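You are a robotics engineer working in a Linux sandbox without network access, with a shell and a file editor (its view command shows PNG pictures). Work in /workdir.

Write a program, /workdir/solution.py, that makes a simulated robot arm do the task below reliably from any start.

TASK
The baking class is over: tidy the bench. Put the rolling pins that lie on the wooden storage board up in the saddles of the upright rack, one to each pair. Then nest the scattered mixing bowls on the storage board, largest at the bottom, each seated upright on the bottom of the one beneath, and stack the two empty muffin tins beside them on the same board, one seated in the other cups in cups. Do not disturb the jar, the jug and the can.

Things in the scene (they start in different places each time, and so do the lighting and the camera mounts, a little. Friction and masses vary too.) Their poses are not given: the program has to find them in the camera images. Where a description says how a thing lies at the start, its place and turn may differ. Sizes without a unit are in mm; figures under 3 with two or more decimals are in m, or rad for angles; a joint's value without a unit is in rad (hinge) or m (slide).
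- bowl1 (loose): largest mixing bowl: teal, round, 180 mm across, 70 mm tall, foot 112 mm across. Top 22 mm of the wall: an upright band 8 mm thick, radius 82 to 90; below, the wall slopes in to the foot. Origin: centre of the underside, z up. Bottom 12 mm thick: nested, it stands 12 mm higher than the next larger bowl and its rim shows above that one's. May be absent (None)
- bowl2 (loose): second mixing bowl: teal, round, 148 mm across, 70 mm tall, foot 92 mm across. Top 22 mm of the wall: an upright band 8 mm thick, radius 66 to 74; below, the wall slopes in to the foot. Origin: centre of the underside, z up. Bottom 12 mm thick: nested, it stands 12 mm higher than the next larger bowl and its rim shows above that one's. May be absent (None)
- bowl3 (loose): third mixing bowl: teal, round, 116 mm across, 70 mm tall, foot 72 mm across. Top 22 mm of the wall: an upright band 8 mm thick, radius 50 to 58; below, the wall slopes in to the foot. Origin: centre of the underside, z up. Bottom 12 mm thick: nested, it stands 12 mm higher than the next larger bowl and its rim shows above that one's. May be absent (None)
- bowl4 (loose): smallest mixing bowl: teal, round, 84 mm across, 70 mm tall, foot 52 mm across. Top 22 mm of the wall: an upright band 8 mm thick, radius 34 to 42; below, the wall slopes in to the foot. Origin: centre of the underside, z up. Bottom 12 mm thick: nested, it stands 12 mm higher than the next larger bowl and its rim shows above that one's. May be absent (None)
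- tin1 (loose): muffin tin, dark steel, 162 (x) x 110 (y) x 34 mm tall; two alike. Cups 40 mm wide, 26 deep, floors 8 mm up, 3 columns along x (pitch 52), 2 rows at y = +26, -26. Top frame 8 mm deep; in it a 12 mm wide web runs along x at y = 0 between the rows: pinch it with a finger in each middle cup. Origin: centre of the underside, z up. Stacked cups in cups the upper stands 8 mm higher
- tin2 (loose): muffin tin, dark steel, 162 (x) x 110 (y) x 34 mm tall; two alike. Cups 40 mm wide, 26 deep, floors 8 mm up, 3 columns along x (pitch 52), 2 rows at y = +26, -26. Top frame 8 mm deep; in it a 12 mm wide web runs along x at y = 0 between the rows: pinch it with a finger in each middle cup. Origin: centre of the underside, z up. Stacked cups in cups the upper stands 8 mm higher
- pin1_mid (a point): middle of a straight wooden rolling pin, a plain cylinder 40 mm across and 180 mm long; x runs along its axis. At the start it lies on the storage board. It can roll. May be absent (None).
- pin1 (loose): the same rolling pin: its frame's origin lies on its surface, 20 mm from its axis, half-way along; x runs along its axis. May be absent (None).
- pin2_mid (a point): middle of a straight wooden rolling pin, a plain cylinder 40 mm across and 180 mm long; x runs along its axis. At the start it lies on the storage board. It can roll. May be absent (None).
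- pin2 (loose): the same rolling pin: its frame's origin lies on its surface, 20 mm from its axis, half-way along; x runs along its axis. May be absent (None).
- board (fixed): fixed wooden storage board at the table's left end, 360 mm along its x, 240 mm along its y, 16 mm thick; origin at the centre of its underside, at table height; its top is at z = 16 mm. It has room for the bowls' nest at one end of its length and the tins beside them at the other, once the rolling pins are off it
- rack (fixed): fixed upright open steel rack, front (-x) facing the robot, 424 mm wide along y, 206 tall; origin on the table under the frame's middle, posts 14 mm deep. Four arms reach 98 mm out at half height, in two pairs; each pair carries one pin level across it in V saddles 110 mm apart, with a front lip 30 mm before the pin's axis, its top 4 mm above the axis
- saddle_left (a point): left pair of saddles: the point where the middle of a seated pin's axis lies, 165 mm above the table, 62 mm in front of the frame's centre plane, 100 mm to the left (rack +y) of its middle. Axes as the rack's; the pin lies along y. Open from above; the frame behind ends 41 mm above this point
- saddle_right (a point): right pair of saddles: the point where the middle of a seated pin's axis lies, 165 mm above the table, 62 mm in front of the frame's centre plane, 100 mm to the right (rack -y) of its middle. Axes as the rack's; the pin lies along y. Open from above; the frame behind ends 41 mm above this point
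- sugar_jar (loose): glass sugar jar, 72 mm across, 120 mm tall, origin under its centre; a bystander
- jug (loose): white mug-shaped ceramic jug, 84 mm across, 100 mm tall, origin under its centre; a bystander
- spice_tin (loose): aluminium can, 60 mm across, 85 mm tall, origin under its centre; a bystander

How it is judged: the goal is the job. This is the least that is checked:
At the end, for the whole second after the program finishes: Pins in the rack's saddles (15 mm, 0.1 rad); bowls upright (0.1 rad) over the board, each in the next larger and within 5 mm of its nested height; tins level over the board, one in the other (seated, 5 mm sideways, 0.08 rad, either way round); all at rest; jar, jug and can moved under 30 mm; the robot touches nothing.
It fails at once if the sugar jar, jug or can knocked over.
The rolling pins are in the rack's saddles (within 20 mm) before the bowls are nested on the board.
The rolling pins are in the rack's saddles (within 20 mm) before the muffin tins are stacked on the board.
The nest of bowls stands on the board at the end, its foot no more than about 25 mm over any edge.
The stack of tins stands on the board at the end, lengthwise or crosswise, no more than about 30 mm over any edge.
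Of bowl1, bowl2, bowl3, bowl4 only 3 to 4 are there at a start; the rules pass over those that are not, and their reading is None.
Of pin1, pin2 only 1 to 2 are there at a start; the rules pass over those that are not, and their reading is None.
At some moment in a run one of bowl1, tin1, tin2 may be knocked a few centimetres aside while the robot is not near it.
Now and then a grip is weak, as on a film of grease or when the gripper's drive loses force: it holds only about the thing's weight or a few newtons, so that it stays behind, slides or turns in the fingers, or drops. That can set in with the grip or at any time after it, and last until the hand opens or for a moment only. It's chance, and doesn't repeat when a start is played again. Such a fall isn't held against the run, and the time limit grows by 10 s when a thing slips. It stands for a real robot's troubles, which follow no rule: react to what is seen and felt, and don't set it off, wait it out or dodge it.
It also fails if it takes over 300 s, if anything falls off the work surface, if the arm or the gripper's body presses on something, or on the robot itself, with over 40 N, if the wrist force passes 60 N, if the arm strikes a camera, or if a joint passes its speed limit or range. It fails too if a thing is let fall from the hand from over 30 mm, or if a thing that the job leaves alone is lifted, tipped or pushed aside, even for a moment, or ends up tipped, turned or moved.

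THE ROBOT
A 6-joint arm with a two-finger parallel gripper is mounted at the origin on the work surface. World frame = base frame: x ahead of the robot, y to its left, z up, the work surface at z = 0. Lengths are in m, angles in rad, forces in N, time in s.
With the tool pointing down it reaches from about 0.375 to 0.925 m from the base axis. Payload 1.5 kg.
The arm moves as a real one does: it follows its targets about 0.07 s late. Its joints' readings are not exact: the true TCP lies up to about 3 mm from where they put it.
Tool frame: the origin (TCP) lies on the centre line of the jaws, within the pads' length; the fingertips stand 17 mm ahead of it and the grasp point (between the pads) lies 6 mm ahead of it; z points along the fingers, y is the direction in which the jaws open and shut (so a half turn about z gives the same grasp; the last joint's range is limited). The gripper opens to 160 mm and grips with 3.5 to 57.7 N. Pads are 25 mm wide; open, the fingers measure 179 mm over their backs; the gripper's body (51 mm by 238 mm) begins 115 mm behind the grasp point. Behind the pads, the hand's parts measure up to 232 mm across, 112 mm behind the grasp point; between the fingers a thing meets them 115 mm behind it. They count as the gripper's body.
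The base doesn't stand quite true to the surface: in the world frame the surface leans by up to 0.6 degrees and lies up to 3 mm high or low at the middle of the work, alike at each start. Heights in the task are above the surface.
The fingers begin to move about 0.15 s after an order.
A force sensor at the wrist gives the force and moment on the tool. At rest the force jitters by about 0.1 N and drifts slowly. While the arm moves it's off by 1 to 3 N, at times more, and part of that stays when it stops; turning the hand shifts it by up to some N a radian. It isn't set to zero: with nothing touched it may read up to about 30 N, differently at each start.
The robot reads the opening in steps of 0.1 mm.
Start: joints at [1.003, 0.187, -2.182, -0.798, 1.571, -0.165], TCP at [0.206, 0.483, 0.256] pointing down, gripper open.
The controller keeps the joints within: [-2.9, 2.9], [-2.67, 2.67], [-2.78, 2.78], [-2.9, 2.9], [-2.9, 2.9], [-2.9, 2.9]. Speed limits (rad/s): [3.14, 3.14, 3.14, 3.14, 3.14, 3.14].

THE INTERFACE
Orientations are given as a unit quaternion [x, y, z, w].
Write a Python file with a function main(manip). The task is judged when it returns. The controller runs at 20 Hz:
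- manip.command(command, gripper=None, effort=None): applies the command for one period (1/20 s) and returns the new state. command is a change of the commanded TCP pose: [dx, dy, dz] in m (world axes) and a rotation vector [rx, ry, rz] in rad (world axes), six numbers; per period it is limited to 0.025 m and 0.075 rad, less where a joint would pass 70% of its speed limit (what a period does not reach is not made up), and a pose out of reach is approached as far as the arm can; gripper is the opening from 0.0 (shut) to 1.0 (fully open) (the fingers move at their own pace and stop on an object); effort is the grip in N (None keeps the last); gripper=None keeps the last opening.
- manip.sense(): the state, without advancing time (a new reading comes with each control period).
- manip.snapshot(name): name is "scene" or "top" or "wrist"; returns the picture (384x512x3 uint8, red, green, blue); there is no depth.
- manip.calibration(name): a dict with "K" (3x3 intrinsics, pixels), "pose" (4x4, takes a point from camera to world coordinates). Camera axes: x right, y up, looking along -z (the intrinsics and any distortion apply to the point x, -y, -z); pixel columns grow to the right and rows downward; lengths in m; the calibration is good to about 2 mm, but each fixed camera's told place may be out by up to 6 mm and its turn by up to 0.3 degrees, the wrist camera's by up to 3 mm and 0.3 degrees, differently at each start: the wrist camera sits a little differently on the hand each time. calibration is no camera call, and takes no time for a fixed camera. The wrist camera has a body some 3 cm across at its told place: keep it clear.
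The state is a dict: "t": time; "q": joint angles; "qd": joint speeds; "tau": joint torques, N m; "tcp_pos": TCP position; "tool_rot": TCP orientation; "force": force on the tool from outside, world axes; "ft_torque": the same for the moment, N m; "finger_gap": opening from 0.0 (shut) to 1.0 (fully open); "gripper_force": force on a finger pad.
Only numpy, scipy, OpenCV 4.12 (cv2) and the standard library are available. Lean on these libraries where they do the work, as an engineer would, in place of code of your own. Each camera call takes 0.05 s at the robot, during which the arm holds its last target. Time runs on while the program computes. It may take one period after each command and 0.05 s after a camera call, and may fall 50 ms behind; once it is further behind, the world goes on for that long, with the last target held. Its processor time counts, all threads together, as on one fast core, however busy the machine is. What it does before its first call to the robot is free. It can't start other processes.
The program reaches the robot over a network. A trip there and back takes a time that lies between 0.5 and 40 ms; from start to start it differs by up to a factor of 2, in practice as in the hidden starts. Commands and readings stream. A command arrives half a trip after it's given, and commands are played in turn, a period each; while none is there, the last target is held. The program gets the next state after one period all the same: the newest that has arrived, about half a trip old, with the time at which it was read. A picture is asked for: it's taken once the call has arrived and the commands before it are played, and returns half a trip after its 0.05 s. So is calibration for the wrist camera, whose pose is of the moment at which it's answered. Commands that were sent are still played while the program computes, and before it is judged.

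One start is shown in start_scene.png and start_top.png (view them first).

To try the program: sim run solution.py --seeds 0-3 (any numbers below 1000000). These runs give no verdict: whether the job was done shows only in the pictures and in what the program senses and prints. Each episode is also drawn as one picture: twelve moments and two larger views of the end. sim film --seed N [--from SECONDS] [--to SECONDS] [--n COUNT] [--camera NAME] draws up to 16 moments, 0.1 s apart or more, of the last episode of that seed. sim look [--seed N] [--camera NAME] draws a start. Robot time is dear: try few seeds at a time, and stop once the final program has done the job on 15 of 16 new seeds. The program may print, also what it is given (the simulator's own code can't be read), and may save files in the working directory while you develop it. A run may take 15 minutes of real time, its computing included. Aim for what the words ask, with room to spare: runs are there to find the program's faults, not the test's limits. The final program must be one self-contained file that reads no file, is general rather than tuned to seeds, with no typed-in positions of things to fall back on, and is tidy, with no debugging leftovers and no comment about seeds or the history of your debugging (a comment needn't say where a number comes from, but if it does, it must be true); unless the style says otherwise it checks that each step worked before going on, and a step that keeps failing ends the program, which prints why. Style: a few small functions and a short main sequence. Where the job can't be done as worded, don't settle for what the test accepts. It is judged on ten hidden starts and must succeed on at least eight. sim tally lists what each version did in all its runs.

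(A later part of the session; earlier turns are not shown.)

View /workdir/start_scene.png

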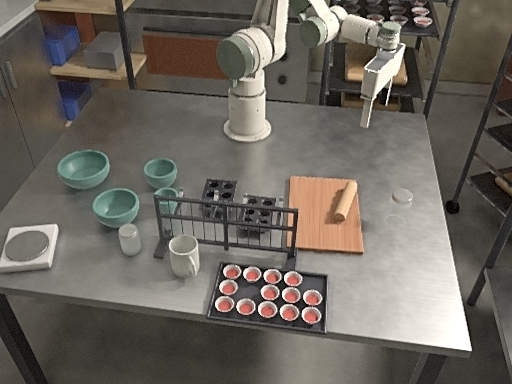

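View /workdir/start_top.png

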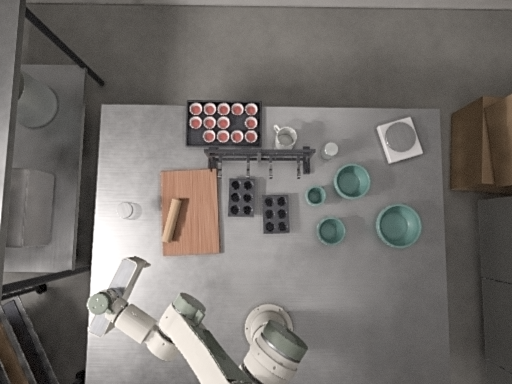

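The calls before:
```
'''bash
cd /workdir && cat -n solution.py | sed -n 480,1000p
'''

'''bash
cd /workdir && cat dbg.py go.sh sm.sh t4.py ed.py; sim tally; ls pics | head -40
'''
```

```text
   480	        return [other for other in everything if other not in things]
   481	
   482	    def riders(self, base):
   483	        """The things that are stacked or nested in base."""
   484	        return [other for other in self.tins + self.bowls
   485	                if apart(other.pos, base.pos) < 0.015 and other.pos[2] > base.pos[2] + 0.004]
   486	
   487	    def update(self, thing, seen):
   488	        for rider in self.riders(thing):
   489	            rider.pos, rider.yaw = rider.pos + seen.pos - thing.pos, rider.yaw + seen.yaw - thing.yaw
   490	        thing.pos, thing.yaw = seen.pos, seen.yaw
   491	
   492	    def level(self, point):
   493	        """Height of the table at a point."""
   494	        return self.plane @ (point[0], point[1], 1)
   495	
   496	    def surface(self, point):
   497	        """Height of the table or the board at a point."""
   498	        return self.level(point) + BOARD_TOP * (self.board.distance(np.r_[point[:2], self.board.top() - 0.005]) < 0)
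   499	
   500	    def overhead(self, thing):
   501	        """What may hang between the wrist camera and a thing."""
   502	        return [] if thing.pos[2] > 0.12 else [self.rack] + [pin for pin in self.pins if pin.pos[2] > 0.12]
   503	
   504	
   505	def read_layout(robot):
   506	    """Find everything roughly in the top camera's picture."""
   507	    view = robot.top_view()
   508	    fixed = (spot(view, Thing(BOARD, WORK_MIDDLE + (0, 0.3, 0)), (0.2, 0.3), 0.3)
   509	             + spot(view, Thing(RACK, WORK_MIDDLE + (0.2, 0, 0)), (0.15, 0.25), 0.2, least=0.45))
   510	    if len(fixed) < 2:
   511	        raise Failure("the board or the rack cannot be seen")
   512	    board, rack = fixed
   513	    face = np.array([[board.at(x, y, BOARD_TOP) for x in np.linspace(-0.16, 0.16, 15)] for y in np.linspace(-0.1, 0.1, 10)])
   514	    robot.board_hue = np.percentile(view.sample("hue", face)[0], 40)
   515	    view = robot.top_view()
   516	    pins = spot(view, Thing(PIN, board.at(0, 0, BOARD_TOP)), (0.19, 0.14), count=2, least=0.7)
   517	    tins = spot(view, Thing(TIN, rack.at(-0.22, -0.05)), (0.2, 0.45), count=2)
   518	    bowls = [bowl for kind in BOWLS for bowl in spot(view, Thing(kind, WORK_MIDDLE), WORK_REACH, least=GOOD_FIT)]
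   519	    if not pins or len(tins) < 2 or len(bowls) < 3:
   520	        raise Failure(f"only {len(pins)} pins, {len(tins)} tins and {len(bowls)} bowls can be seen")
   521	    lids = search(view, Thing(CAN, rack.at(0.03, -0.39)), (0.17, 0.2), count=10)
   522	    cans = [can for can in lids if all(other.distance(can.at(0, 0, 0.04)) > 0.028 for other in [rack] + bowls + tins)]
   523	    return Bench(board, rack, pins, tins, bowls, cans[:1] + [replace(board, kind=JAR_SIDE)])
   524	
   525	
   526	def align_cameras(robot, bench):
   527	    """Correct both cameras' told places sideways, from two opposite wrist views of the board."""
   528	    board, seen = bench.board, []
   529	    for yaw in (board.yaw + PI / 2, board.yaw - PI / 2):
   530	        robot.move((np.r_[board.pos[:2], SAFE_Z, yaw, 0], FAST))
   531	        robot.settle(0.0015)
   532	        seen.append(measure(robot.wrist_view([bench.rack]), board, 0.03, free_height=True))
   533	        if seen[-1].score < FAIR_FIT:
   534	            raise Failure("the wrist camera does not see the board")
   535	    middle = (seen[0].pos + seen[1].pos) / 2
   536	    robot.mount[:3, 3] += attitude(robot.pose).inv().apply((middle - seen[1].pos) * (1, 1, 0))
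   537	    robot.top_camera_shift = (middle - board.pos) * (1, 1, 0)
   538	    for thing in bench.others(board):
   539	        thing.pos = thing.pos + robot.top_camera_shift
   540	    board.pos, board.yaw = middle, (seen[0].yaw + seen[1].yaw) / 2
   541	
   542	
   543	def feel_surface(robot, bench):
   544	    """Touch the board twice and the table once: gives the table's plane and the wrist camera's height."""
   545	    board, touched = bench.board, []
   546	    across = np.linspace(-0.095, 0.095, 9)
   547	    areas = [(BOARD_TOP, [board.at(x, y) for x in (0.13, 0.10, 0.07) for y in across]),
   548	             (BOARD_TOP, [board.at(x, y) for x in (-0.15, -0.12, -0.09) for y in across]),
   549	             (0.0, [turn(a) @ (r, 0) for a in np.arange(-0.7, 0.1, 0.05) for r in (0.40, 0.44, 0.48)])]
   550	    robot.step(gripper=0.0, effort=10)
   551	    for thickness, spots in areas:
   552	        level = touched[-1][2] if touched else board.pos[2] + 0.003
   553	        poses = np.array([(p[0], p[1], level + thickness + TIP + 0.010, board.yaw, 0) for p in spots])
   554	        room = clearance(poses, np.vstack(hand_parts(0)), bench.others(board))
   555	        pose = poses[np.argmax(np.minimum(room, 0.02 if thickness else 0.055))]
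   556	        robot.travel(np.r_[pose[:2], 0.115, pose[3:]])
   557	        robot.move((raised(pose, 0.02), CARRY), (pose, SLOW))
   558	        touched.append(np.r_[pose[:2], robot.touch_down(0.022) - TIP - thickness])
   559	        robot.move((np.r_[pose[:2], 0.115, pose[3:]], FAST), limit=30)
   560	    touched = np.array(touched)
   561	    bench.plane = np.linalg.solve(np.c_[touched[:, :2], np.ones(3)], touched[:, 2])
   562	    robot.mount[2, 3] += board.pos[2] - bench.level(board.pos)
   563	    for thing in bench.others():
   564	        thing.pos[2] = bench.level(thing.pos) + BOARD_TOP * (thing.kind is PIN)
   565	    robot.retreat()
   566	
   567	
   568	def measure_rack(robot, bench):
   569	    rack = bench.rack
   570	    robot.travel(np.r_[rack.at(-0.12, 0)[:2], 0.34, rack.yaw, 0])
   571	    robot.settle(0.0015)
   572	    seen = measure(robot.wrist_view(), rack, 0.015, 0.05)
   573	    if seen.score < 0.35:
   574	        raise Failure("the wrist camera does not see the rack")
   575	    bench.update(rack, seen)
   576	
   577	
   578	def survey(robot):
   579	    bench = read_layout(robot)
   580	    align_cameras(robot, bench)
   581	    feel_surface(robot, bench)
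   582	    measure_rack(robot, bench)
   583	    return bench
   584	
   585	
   586	def follow_knocks(robot, bench, held=None):
   587	    """Note where the top camera clearly sees a tin or the largest bowl away from its last known place."""
   588	    view = robot.top_view()
   589	    for thing in bench.tins + bench.bowls[:1]:
   590	        if thing is not held and refine(view, thing).score < GOOD_FIT:
   591	            seen = measure(view, thing, 0.07, 0.5)
   592	            if seen.score > GOOD_FIT and apart(seen.pos, thing.pos) > 0.012:
   593	                bench.update(thing, seen)
   594	
   595	
   596	# ---------------------------------------------------------------- grips and routes
   597	
   598	CARRY_HEIGHTS = (0.034, 0.054, 0.092, 0.135, 0.195)  # over the board, a tin, a bowl, the nest, the saddles
   599	
   600	
   601	@dataclass
   602	class Grip:
   603	    pose: np.ndarray
   604	    opening: float  # of the fingers on the way in and out
   605	    width: float    # of the thing between them; 0 if the shut fingers hook into a cup
   606	    force: float
   607	    cost: float
   608	    final: bool     # whether the thing can be put in its place with it, or only pulled clear
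   609	
   610	
   611	def grips(thing, rack):
   612	    """The ways to take a thing. A leaning hand can fetch it from under the rack."""
   613	    def grip(x, y, tips, yaw, lean, opening, width, cost, force=28):
   614	        pose = backed_off(np.r_[thing.at(x, y, tips), thing.yaw + yaw, lean], TIP)
   615	        final = thing.kind is PIN or (width > 0 and not lean)
   616	        return Grip(pose, opening, width, force, cost + 4 * abs(lean) + 3 * (not final), final)
   617	
   618	    size = thing.kind.size
   619	    if thing.kind is PIN:
   620	        for x, lean, opening in product((0, -0.012, 0.012, -0.024, 0.024), (0, -0.3, 0.3), (0.066, 0.052)):
   621	            yield grip(x, 0, 0.008 + 0.01 * abs(lean), 0, lean, opening, 0.040, 50 * abs(x) + 0.5 * (opening < 0.06))
   622	    elif thing.kind is TIN:
   623	        # Any web between two cups will do. The tips barely pass the frame, to stay out of a tin below.
   624	        webs = [(x, 0, 0, 60 * abs(x)) for x in (0, -0.052, 0.052)]
   625	        webs += [(x, y, PI / 2, 2) for x, y in product((-0.026, 0.026), repeat=2)]
   626	        for x, y, yaw, cost in webs:
   627	            yield grip(x, y, 0.024, yaw, 0, 0.0425, 0.013, cost)
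   628	        for (x, y), lean in product(CUPS, (0, -0.25, -0.5)):
   629	            yield grip(x, y, 0.020, rack.yaw - thing.yaw, lean, 0, 0, 2 + 15 * (thing.at(x, y) - thing.pos)[0])
   630	    elif 2 * size > FULL_OPENING:
   631	        for yaw, lean in product(np.arange(24) * PI / 12, (0, -0.35, 0.35)):
   632	            yield grip(*turn(yaw) @ (0, size - 0.004), 0.055 + 0.005 * abs(lean), yaw, lean, 0.030, 0.008, 0, force=45)
   633	    else:
   634	        # Across the outside, on the part of the band that will show above the next larger bowl.
   635	        for yaw, lean, play in product(np.arange(12) * PI / 12, (0, -0.3, 0.3, -0.5, 0.5), (0.022, 0.011)):
   636	            opening = min(2 * size + play, FULL_OPENING)
   637	            yield grip(0, 0, 0.060 - 0.02 * abs(lean), yaw, lean, opening, 2 * size, 0.5 * (play < 0.02))
   638	
   639	
   640	def clearance(poses, points, obstacles):
   641	    """For each hand pose, the least distance from the tool-frame points to the obstacles."""
   642	    poses = np.atleast_2d(poses)
   643	    world = points @ attitude(poses).as_matrix().transpose(0, 2, 1) + poses[:, None, :3]
   644	    near = [thing for thing in obstacles if thing.distance(poses[:, :3]).min() < 0.26]
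   645	    return np.min([np.ones(len(poses))] + [thing.distance(world).min(axis=1) for thing in near], axis=0)
   646	
   647	
   648	def choose_grip(robot, bench, thing):
   649	    """The simplest grip that keeps the hand off everything else."""
   650	    options = []
   651	    for grip in grips(thing, bench.rack):
   652	        bearing = np.arctan2(grip.pose[1], grip.pose[0])
   653	        for half_turns in int(np.floor((bearing - grip.pose[3]) / PI)) + np.arange(2):
   654	            pose = np.r_[grip.pose[:3], grip.pose[3] + half_turns * PI, grip.pose[4] * (-1.0) ** half_turns]
   655	            turning = 0.2 * abs(pose[3] - robot.pose[3]) + 0.1 * abs(pose[3] - bearing)
   656	            options.append(replace(grip, pose=pose, cost=grip.cost + turning))
   657	    obstacles = [other for other in bench.others(thing, bench.board)
   658	                 if other is bench.rack or other.distance(thing.at(0, 0, 0.005)) > 0]
   659	    best = None
   660	    for grip in sorted(options, key=lambda option: option.cost):
   661	        if best and grip.cost >= best.cost:
   662	            break
   663	        way = np.linspace(grip.pose, hover(grip.pose), 7)
   664	        room = clearance(way, np.vstack(hand_parts(grip.opening)), obstacles).min() if reachable(way) else 0
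   665	        grip.cost += 350 * max(0.012 - room, 0)
   666	        if room > 0.002 and (not best or grip.cost < best.cost):
   667	            best = grip
   668	    if not best:
   669	        raise Trouble("the hand has no room to take it")
   670	    return best
   671	
   672	
   673	class Load:
   674	    """How a thing sits in the hand."""
   675	
   676	    def __init__(self, thing, pose):
   677	        self.thing = thing
   678	        self.note(thing, pose)
   679	
   680	    def note(self, seen, pose):
   681	        self.offset = np.r_[turn(-pose[3]) @ (seen.pos - pose[:3])[:2], seen.pos[2] - pose[2]]
   682	        self.yaw, self.lean = seen.yaw - pose[3], pose[4]
   683	
   684	    def carried(self, pose):
   685	        """The thing where it is with the hand at pose."""
   686	        offset = np.r_[turn(pose[3]) @ self.offset[:2], self.offset[2]]
   687	        return Thing(self.thing.kind, pose[:3] + offset, pose[3] + self.yaw)
   688	
   689	    def hand_pose(self, pos, yaw):
   690	        """The hand pose of that yaw that puts the thing at pos."""
   691	        return np.r_[pos[:2] - turn(yaw) @ self.offset[:2], pos[2] - self.offset[2], yaw, self.lean]
   692	
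   693	    def hand_poses(self, place, yaw):
   694	        """The hand poses that put the thing at place, those nearest to yaw first."""
   695	        period = self.thing.kind.period
   696	        yaws = (wrap(place.yaw - self.yaw, period) + period * np.arange(-2, 3)) if period else yaw + 0.6 * np.arange(-5, 6)
   697	        poses = [self.hand_pose(place.pos, option) for option in sorted(yaws, key=lambda option: abs(option - yaw))]
   698	        return [pose for pose in poses if reachable(pose)]
   699	
   700	    def points(self, width):
   701	        """Tool-frame points on the hand and the thing."""
   702	        pose = np.r_[0, 0, 0, 0, self.lean]
   703	        return np.vstack(hand_parts(width) + [attitude(pose).inv().apply(hull) for hull in self.carried(pose).hulls()])
   704	
   705	
   706	def route_options(start, floor, endings):
   707	    """Routes of a lift, one or two level legs and an ending; the short and low ones first."""
   708	    def cost(route):
   709	        return sum(apart(a, b) * (1 + 8 * (b[2] - floor)) + abs(b[2] - a[2]) + 0.05 * abs(b[3] - a[3]) + 0.08
   710	                   for a, b in zip([start] + route, route))
   711	
   712	    routes = []
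   713	    for ending, z in product(endings, np.unique(np.maximum(floor + np.array(CARRY_HEIGHTS), start[2]))):
   714	        first, last = np.r_[start[:2], z, start[3:]], np.r_[ending[0][:2], z, ending[0][3:]]
   715	        routes.append([first, last] + ending)
   716	        for x, y in product(np.arange(0.39, 0.6, 0.05), np.arange(-0.45, 0.46, 0.1)):
   717	            corner = np.array([x, y, z, start[3], start[4]])
   718	            routes.append([first, corner, last] + ending)
   719	            if z < ending[0][2] - 0.01:
   720	                routes.append([first, corner, raised(corner, ending[0][2] - z)] + ending)
   721	    return sorted(routes, key=cost)
   722	
   723	
   724	def plan_route(robot, bench, load, endings):
   725	    """The first route, ending in one of the given lists of poses, that keeps hand and load off everything."""
   726	    start, points, obstacles = robot.pose, load.points(robot.gap()), bench.others(load.thing)
   727	    at_start, verdicts = clearance(start, points, obstacles)[0], {}
   728	
   729	    def is_free(a, b):
   730	        way = np.linspace(a, b, int(max(np.linalg.norm((b - a)[:3]) / 0.02, abs(b[3] - a[3]) / 0.15)) + 2)
   731	        away = np.hypot(*(way - start)[:, :2].T)
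   732	        needed = np.minimum(0.010, np.where(away > 0, max(at_start, -0.002), at_start) - 0.002 + 0.1 * away)
   733	        return reachable(way) and all(np.all(clearance(way[::n], points, obstacles) > needed[::n]) for n in (5, 1))
   734	
   735	    for route in route_options(start, start[2] - load.carried(start).pos[2], endings):
   736	        legs = {a.tobytes() + b.tobytes(): (a, b) for a, b in zip([start] + route, route)}
   737	        for key in sorted(legs, key=lambda key: (verdicts.get(key, True), apart(*legs[key]))):
   738	            if key not in verdicts:
   739	                verdicts[key] = is_free(*legs[key])
   740	            if not verdicts[key]:
   741	                break
   742	        else:
   743	            return route
   744	    raise Trouble("there is no free way to carry it")
   745	
   746	
   747	# ---------------------------------------------------------------- finding and handling a thing
   748	
   749	
   750	def look(robot, bench, thing):
   751	    """Measure a thing from where the hand is; returns whether it was seen."""
   752	    robot.settle(0.002)
   753	    if robot.gap() < 0.13:
   754	        robot.set_fingers(FULL_OPENING)
   755	    view = robot.wrist_view(bench.overhead(thing))
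   756	    kinds = [thing.kind]
   757	    if thing in bench.bowls[1:] and apart(thing.pos, bench.bowls[0].pos) < 0.06:
   758	        kinds.insert(0, bright_rim(thing.kind))
   759	    seen = Thing(thing.kind, thing.pos)
   760	    for (reach, swing), kind in product(((0.02, 0.1), (0.07, 0.3), (0.1, PI)), kinds):
   761	        if seen.score < 0.85:
   762	            fit = measure(view, replace(thing, kind=kind), reach, swing, free_height=True)
   763	            seen = max(seen, fit, key=lambda option: option.score)
   764	    # The picture gives the height only roughly: prefer the exact one of where it was put, or of the surface.
   765	    heights = [z for z in (thing.pos[2], bench.surface(seen.pos)) if abs(z - seen.pos[2]) < (0.017 if thing.kind is PIN else 0.008)]
   766	    if heights:
   767	        seen.pos[2] = heights[0] if apart(seen.pos, thing.pos) < 0.015 else heights[-1]
   768	        seen = replace(refine(view, seen), score=seen.score)
   769	    if seen.score > FAIR_FIT:
   770	        bench.update(thing, seen)
   771	    return seen.score > FAIR_FIT
   772	
   773	
   774	def find_again(robot, bench, thing):
   775	    """Clear the top camera's view and look for a lost thing all over the bench."""
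   776	    robot.travel(np.array([0.2, 0.48 if robot.pose[1] > -0.2 else -0.48, SAFE_Z, 0, 0]))
   777	    twins = [other for other in bench.others(thing) if other.kind is thing.kind]
   778	    found = spot(robot.top_view(), Thing(thing.kind, WORK_MIDDLE), WORK_REACH, count=2, least=0.5)
   779	    found = [seen for seen in found if all(apart(seen.pos, twin.pos) > 0.04 for twin in twins)]
   780	    if not found:
   781	        raise Trouble("it is nowhere to be seen")
   782	    thing.pos, thing.yaw = np.r_[found[0].pos[:2], bench.surface(found[0].pos)], found[0].yaw
   783	
   784	
   785	def locate(robot, bench, thing):
   786	    """Bring the wrist camera over a thing and measure it."""
   787	    for lost in (False, True):
   788	        if lost:
   789	            find_again(robot, bench, thing)
   790	        for _ in range(2):
   791	            before = thing.pos
   792	            robot.travel(hover(choose_grip(robot, bench, thing).pose))
   793	            seen = look(robot, bench, thing)
   794	            if not seen or apart(thing.pos, before) < 0.06:
   795	                break
   796	        if seen:
   797	            return
   798	    raise Trouble("it cannot be made out from above")
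   799	
   800	
   801	def reach_in(robot, bench, thing, grip):
   802	    """Come close, make sure the thing is still there, and bring the fingers to it."""
   803	    robot.step(gripper=grip.opening / FULL_OPENING)
   804	    robot.move((hover(grip.pose), CARRY))
   805	    robot.move((backed_off(grip.pose, 0.040), CARRY))
   806	    robot.settle(0.001)
   807	    seen = confirm(robot.wrist_view(bench.overhead(thing)), thing, 0.005, "it is not where it was")
   808	    pose = grip.pose + np.r_[seen.pos - thing.pos, 0, 0]
   809	    bench.update(thing, seen)
   810	    robot.move((backed_off(pose, 0.030), SLOW), (pose, GENTLE), limit=6)
   811	    robot.settle()
   812	
   813	
   814	def drag_clear(robot, bench, tin):
   815	    """With the fingers in a cup, slide a tin out from under the rack along the freest line."""
   816	    start = backed_off(robot.pose, -TIP)
   817	    depth = 0.27 + (turn(-bench.rack.yaw) @ (start[:2] - bench.rack.pos[:2]))[0]
   818	    pulls = [np.r_[turn(bench.rack.yaw) @ (-1, slant) * max(depth, 0.05), 0] for slant in (0, -0.35, 0.35, -0.7, 0.7)]
   819	
   820	    def room(pull):
   821	        way = tin.at(0, 0, 0.01) + np.outer((0.5, 1), pull)
   822	        return min(0.1, *(other.distance(way).min() for other in bench.others(tin, bench.rack)))
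   823	
   824	    pull = max(pulls, key=room)
   825	    end = backed_off(np.r_[start[:3] + pull, start[3], 0], TIP)
   826	    robot.move((end, 0.08))
   827	    robot.move((end - np.r_[pull * 0.005 / np.linalg.norm(pull), 0, 0], SLOW))
   828	    tin.pos = tin.pos + 0.85 * pull
   829	
   830	
   831	def take_hold(robot, thing, grip):
   832	    robot.set_fingers(0, grip.force)
   833	    if abs(robot.gap() - grip.width) > 0.007:
   834	        raise Trouble(f"the fingers closed to {robot.gap() * 1000:.0f} mm")
   835	    robot.check_grip()
   836	    robot.held_width = robot.gap()
   837	    return Load(thing, robot.pose)
   838	
   839	
   840	def check_load(robot, bench, load):
   841	    """Look at the thing in the hand: follow a small shift, object to a large one."""
   842	    robot.settle(0.0015)
   843	    view = robot.wrist_view(bench.overhead(load.carried(robot.pose)))
   844	    pose = np.r_[robot.state["tcp_pos"], robot.pose[3:]]
   845	    load.note(confirm(view, load.carried(pose), 0.012, "it shifted in the fingers"), pose)
   846	    robot.check_grip()
   847	
   848	
   849	def carry(robot, route):
   850	    for pose in route:
   851	        if np.abs(pose - robot.pose).max() > 0.001:
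   852	            robot.move((pose, CARRY))
   853	
   854	
   855	def put_down(robot, load, pose, opening, too_high=np.inf):
   856	    """Lower the thing until it is borne, and let go unless that is too high above the expected pose."""
   857	    with suppress(Blocked):
   858	        robot.move((raised(pose, min(0.034, robot.pose[2] - pose[2])), SLOW), (raised(pose, 0.004), GENTLE), limit=5)
   859	    miss = robot.touch_down(robot.pose[2] - pose[2] + 0.015) - pose[2]
   860	    if miss > too_high:
   861	        robot.move((raised(robot.pose, 0.008), SLOW))
   862	        raise Trouble(f"it is borne {miss * 1000:.0f} mm too high")
   863	    placed = load.carried(pose)
   864	    load.thing.pos, load.thing.yaw = placed.pos, placed.yaw
   865	    robot.set_fingers(opening)
   866	    return miss
   867	
   868	
   869	def set_aside(robot, bench, load, opening):
   870	    """Put the held thing on the nearest free piece of table where the hand can get at it."""
   871	    here = load.carried(robot.pose)
   872	    spots = [np.array([x, y, bench.level((x, y))]) for x in np.arange(0.36, 0.57, 0.02) for y in np.arange(-0.42, 0.3, 0.04)]
   873	    spots = [p for p in sorted(spots, key=lambda p: apart(p, here.pos)) if bench.rack.distance(p + (0, 0, 0.15)) > 0.035
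   874	             and all(other.distance(p + (0, 0, 0.008)) > 0.05 for other in bench.others(load.thing))]
   875	    poses = np.array([load.hand_pose(p, robot.pose[3]) for p in spots])
   876	    free = poses[clearance(poses, load.points(opening), bench.others(load.thing)) > 0.012]
   877	    endings = [[raised(pose, 0.034)] for pose in free if reachable([pose, hover(pose)])]
   878	    route = plan_route(robot, bench, load, endings[:10:2])
   879	    carry(robot, route)
   880	    put_down(robot, load, raised(route[-1], -0.034), opening)
   881	
   882	
   883	@dataclass
   884	class Goal:
   885	    """Where a thing belongs, in the frame of a base; further offsets serve if the first is crowded."""
   886	    base: Thing
   887	    offsets: list
   888	    yaw: float
   889	    tolerance: float
   890	
   891	    def places(self, kind):
   892	        return [Thing(kind, self.base.at(*offset), self.base.yaw + self.yaw) for offset in self.offsets]
   893	
   894	    def choose(self, bench, thing):
   895	        def room(place):
   896	            return min(other.distance(next(place.hulls())).min() for other in bench.others(thing, self.base))
   897	        return max(self.places(thing.kind), key=lambda place: min(room(place), 0.015))
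   898	
   899	    def is_met(self, thing):
   900	        period = thing.kind.period
   901	        return any(apart(thing.pos, place.pos) < self.tolerance and abs(thing.pos[2] - place.pos[2]) < 0.005
   902	                   and (not period or abs(wrap(thing.yaw - place.yaw, period)) < 10 * self.tolerance)
   903	                   for place in self.places(thing.kind))
   904	
   905	
   906	def check_base(robot, bench, load, base):
   907	    """From beside it, make sure of the thing that the load is to go into."""
   908	    view = robot.wrist_view([load.carried(robot.pose)] + bench.overhead(base))
   909	    seen = refine(view, base)
   910	    if seen.score < GOOD_FIT or apart(seen.pos, base.pos) > 0.004:
   911	        seen = max(seen, measure(view, base, 0.07, 0.7), key=lambda option: option.score)
   912	    if seen.score < FAIR_FIT:
   913	        raise Trouble("its base is not where it was")
   914	    if apart(seen.pos, base.pos) > 0.004 or abs(seen.yaw - base.yaw) > 0.03:
   915	        bench.update(base, seen)
   916	
   917	
   918	def deliver(robot, bench, load, goal, opening):
   919	    """Carry the held thing to its goal and put it down. A loose base is approached by a stop beside it."""
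   920	    thing, base = load.thing, goal.base
   921	    follow_knocks(robot, bench, thing)
   922	    place = goal.choose(bench, thing)
   923	    poses = load.hand_poses(place, robot.pose[3] if thing.kind.period else np.clip(robot.pose[3], -0.3, 0.3))[:4]
   924	    loose = base in bench.tins + bench.bowls
   925	    if loose:
   926	        rise = max(other.top() for other in [base] + bench.riders(base) if other is not thing) + 0.016 - place.pos[2]
   927	        aside = 0.125 if thing.kind is TIN else base.kind.size + thing.kind.size + 0.02
   928	        endings = [[pose + np.r_[turn(pose[3]) @ (0, side), rise, 0, 0], raised(pose, rise)]
   929	                   for pose in poses for side in (-aside, aside)]
   930	    else:
   931	        rise = 0.049 if base is bench.rack else 0.020
   932	        endings = [[raised(pose, rise)] for pose in poses]
   933	    route = plan_route(robot, bench, load, endings)
   934	    carry(robot, route[:-1] if loose else route)
   935	    check_load(robot, bench, load)
   936	    if loose:
   937	        check_base(robot, bench, load, base)
   938	        place = goal.choose(bench, thing)
   939	    pose = load.hand_poses(place, route[-1][3])[0]
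   940	    robot.move((raised(pose, rise), CARRY))
   941	    robot.settle()
   942	    put_down(robot, load, pose, opening, 0.012 if loose else 0.022)
   943	
   944	
   945	def move_load(robot, bench, load, goal, grip):
   946	    """Lift the held thing and deliver it; if that cannot be, put it down where it can be taken anew."""
   947	    taken_at = robot.pose
   948	    try:
   949	        robot.move((raised(taken_at, 0.012), SLOW))
   950	        check_load(robot, bench, load)
   951	        taken_at = None
   952	        if grip.final:
   953	            return deliver(robot, bench, load, goal, grip.opening)
   954	    except Trouble as trouble:
   955	        if robot.held_width is None:
   956	            raise
   957	        print(f"{load.thing.kind.name}: {trouble}")
   958	    if taken_at is None:
   959	        set_aside(robot, bench, load, grip.opening)
   960	    else:
   961	        put_down(robot, load, taken_at, grip.opening)
   962	
   963	
   964	def transfer(robot, bench, thing, goal):
   965	    """One try at taking a thing to its goal, or at least to where it can be taken better."""
   966	    grip, load = choose_grip(robot, bench, thing), None
   967	    try:
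   968	        reach_in(robot, bench, thing, grip)
   969	        if grip.width:
   970	            load = take_hold(robot, thing, grip)
   971	            move_load(robot, bench, load, goal, grip)
   972	        else:
   973	            drag_clear(robot, bench, thing)
   974	    except Trouble as trouble:
   975	        if robot.held_width is not None:
   976	            raise Failure(f"the {thing.kind.name} cannot be put down: {trouble}")
   977	        print(f"{thing.kind.name}: {trouble}")
   978	        if load:
   979	            fallen, place = load.carried(robot.pose), goal.choose(bench, thing)
   980	            height = place.pos[2] if apart(fallen.pos, place.pos) < 0.02 else bench.surface(fallen.pos)
   981	            thing.pos, thing.yaw = np.r_[fallen.pos[:2], height], fallen.yaw
   982	        robot.set_fingers(grip.opening)
   983	    robot.retreat()
   984	
   985	
   986	def put_away(robot, bench, thing, goal):
   987	    """Move a thing until the wrist camera sees it at its goal."""
   988	    why = "it does not come to rest in its place"
   989	    for _ in range(6):
   990	        try:
   991	            locate(robot, bench, thing)
   992	            if goal.is_met(thing):
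   993	                return
   994	            transfer(robot, bench, thing, goal)
   995	            if goal.is_met(thing) and look(robot, bench, thing) and goal.is_met(thing):
   996	                return
   997	        except Trouble as trouble:
   998	            why = trouble
   999	            print(f"{thing.kind.name}: {trouble}")
  1000	    raise Failure(f"the {thing.kind.name} could not be put away: {why}")
```

```text


# ======== debug harness
import pickle, time as _time, builtins as _b
np.set_printoptions(precision=1, suppress=True, linewidth=200)
_L = dict(steps=[], views=[], fits=[]); _R = [None]
def print(*a): _b.print('%6.1f' % (_R[0].state['t'] if _R[0] else 0), *a)
def _ts(t): return '%s %s yaw %.3f s %.2f' % (t.kind.name, t.pos * 1000, t.yaw, t.score)
_init = Robot.__init__
def _i(self, m):
    class M:
        def __getattr__(s, n): return getattr(m, n)
        def command(s, c, **k):
            st = m.command(c, **k); _L['steps'].append((self.pose.copy(), st, k)); return st
    _init(self, M()); _R[0] = self
Robot.__init__ = _i
_vi = View.__init__
def _v(self, image, K, pose, board_hue=.4):
    _vi(self, image, K, pose, board_hue); self.id = len(_L['views'])
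    _L['views'].append(dict(im=image, K=K, pose=pose, hue=board_hue, t=_R[0].state['t'], fits=[], valid=self.valid))
View.__init__ = _v
_rf = refine
def refine(view, thing, *a, **k):
    r = _rf(view, thing, *a, **k); _L['views'][view.id]['fits'].append((r.kind.name, r.pos.copy(), r.yaw, r.score))
    if view.eye[2] < 1.2 or (view.id > 1 and np.linalg.norm(r.pos - thing.pos) > .01): print('   v%d' % view.id, _ts(r), 'd', (r.pos - thing.pos) * 1000)
    return r
def _wrap(name, fmt):
    f = globals()[name]
    def g(*a, **k):
        t0 = _time.process_time(); r = f(*a, **k); print(name, fmt(r, a), 'cpu %.2f' % (_time.process_time() - t0)); return r
    globals()[name] = g
_wrap('choose_grip', lambda r, a: '%s %s yaw %.2f lean %.2f open %.0f cost %.2f' % (a[2].kind.name, r.pose[:3] * 1000, *r.pose[3:], r.opening * 1000, r.cost))
_wrap('plan_route', lambda r, a: [(p * (1000, 1000, 1000, 57.3, 57.3)).round().astype(int).tolist()[:4] for p in r])
_wrap('put_down', lambda r, a: 'miss %.1f' % (r * 1000))
_wrap('drag_clear', lambda r, a: _ts(a[2]))
_wrap('take_hold', lambda r, a: 'gap %.1f F %.1f' % (a[0].gap() * 1000, a[0].state['gripper_force']))
_wrap('align_cameras', lambda r, a: 'mount %s board %s' % (a[0].mount[:3, 3] * 1000, _ts(a[1].board)))
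_wrap('feel_surface', lambda r, a: 'mount %s plane %s' % (a[0].mount[:3, 3] * 1000, a[1].plane * 1000))
_wrap('follow_knocks', lambda r, a: [(t.pos[:2] * 1000).round().tolist() for t in a[1].tins + a[1].bowls[:1]])
_wrap('read_layout', lambda r, a: [_ts(t) for t in r.others()])
_main = main
def main(m):
    try: _main(m)
    finally:
        for v in _L['views']: v['valid'] = v['valid'].astype(np.uint8)
        f = 'd/r_%d.pkl' % (_time.time() * 1e6 % 1e12); pickle.dump(_L, open(f, 'wb')); print('LOG', f)
#!/bin/bash
# usage: go.sh seeds [extra file]
cd /workdir; cat solution.py dbg.py $2 > dev.py; sim run dev.py --seeds $1 > last.txt 2>&1
python3 - <<'P'
import re,os
seed=None;out={}
for l in open('/workdir/last.txt'):
    m=re.match(r'seed (\d+):',l)
    if m: seed=m[1]
    out.setdefault(seed,[]).append(l)
    m=re.search(r'LOG (\S+)',l)
    if m and os.path.exists(m[1]): os.rename(m[1],f'd/run{seed}.pkl')
for s,l in out.items(): open(f'd/log{s}.txt','w').writelines(l)
P
#!/bin/bash
grep -E "^seed|peaks|Stopped|tidy|Error|Traceback|File|^ +[0-9.]+ (pin|tin|bowl[1-4]):|put_down|INJ|slip|fail" ${1:-last.txt} | grep -v drawn | awk '/put_down/{printf "%s ", $4; next} {print}'
# offline: layout + grips on the saved starts
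from solution import *
import pickle,time
np.set_printoptions(precision=3,suppress=True,linewidth=200)
class Rb:
    def __init__(s,d): s.d=d; s.board_hue=.4; s.pose=np.array([.5,0,.25,0,0]); s.g=.1
    def gap(s): return s.g
    def top_view(s): im,c=s.d['top']; return View(im,c['K'],c['pose'],s.board_hue)
if __name__=='__main__':
  B={}
  for s in range(30):
    r=Rb(pickle.load(open(f'd/start{s}.pkl','rb')));t0=time.process_time();b=read_layout(r);t1=time.process_time()
    o=[]
    for t in b.pins+b.tins+b.bowls:
        if t is b.tins[0]:
            for p,y in zip(b.pins,(.1,-.1)): b.update(p,Goal(b.rack,[(-.062,y,.145)],PI/2,0).places(PIN)[0])
        try: g=choose_grip(r,b,t);o.append('%s %.1f%s'%(t.kind.name,g.cost,'' if g.final else '*'))
        except Trouble: o.append(t.kind.name+' NONE')
    print(s,'%.1f %.1f'%(t1-t0,time.process_time()-t1),b.bystanders[0].pos[:2],np.array([t.score for t in b.pins+b.tins+b.bowls]).round(2),', '.join(o))
def edit(*pairs,f='solution.py'):
    s=open(f).read()
    for a,b in pairs:
        assert s.count(a)==1,(s.count(a),a)
        s=s.replace(a,b)
    open(f,'w').write(s)
version 1, probe0.py: 1 runs, on seeds 1; peak wrist force 0 N, highest fall 0 mm, largest shift of a thing to be left alone 0 mm
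version 2, probe1.py: 1 runs, on seeds 1; peak wrist force 4 N, highest fall 0 mm, largest shift of a thing to be left alone 0 mm
version 3, probe0.py: 30 runs, on seeds 0-29; peak wrist force 0 N, highest fall 0 mm, largest shift of a thing to be left alone 0 mm
version 4, dev.py: 1 runs, on seeds 2; peak wrist force 21 N, highest fall 0 mm, largest shift of a thing to be left alone 0 mm
version 5, dev.py: 2 runs, on seeds 1-2; peak wrist force 21 N, highest fall 0 mm, largest shift of a thing to be left alone 0 mm
version 6, dev.py: 2 runs, on seeds 1-2; peak wrist force 24 N, highest fall 0 mm, largest shift of a thing to be left alone 0 mm
version 7, dev.py: 2 runs, on seeds 1-2; peak wrist force 24 N, highest fall 1 mm, largest shift of a thing to be left alone 0 mm
version 8, dev.py: 4 runs, on seeds 7,11,22,25; peak wrist force 36 N, highest fall 0 mm, largest shift of a thing to be left alone 0 mm
version 9, dev.py: 4 runs, on seeds 7,11,22,25; peak wrist force 19 N, highest fall 0 mm, largest shift of a thing to be left alone 0 mm
The program as it stands hasn't run.
film_2_1.png
film_33_2.png
film_35_1.png
film_35_2.png
film_37_1.png
film_37_2.png
film_39_1.png
film_39_2.png
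film_43_11.png
film_43_22.png
film_43_25.png
film_43_7.png
film_47_11.png
film_47_22.png
film_47_25.png
film_47_7.png
look_1.png
look_10.png
look_11.png
look_12.png
look_13.png
look_14.png
look_15.png
look_16.png
look_17.png
look_2.png
look_3.png
look_4.png
look_5.png
look_6.png
look_7.png
look_8.png
look_9.png
part_0_2.png
```

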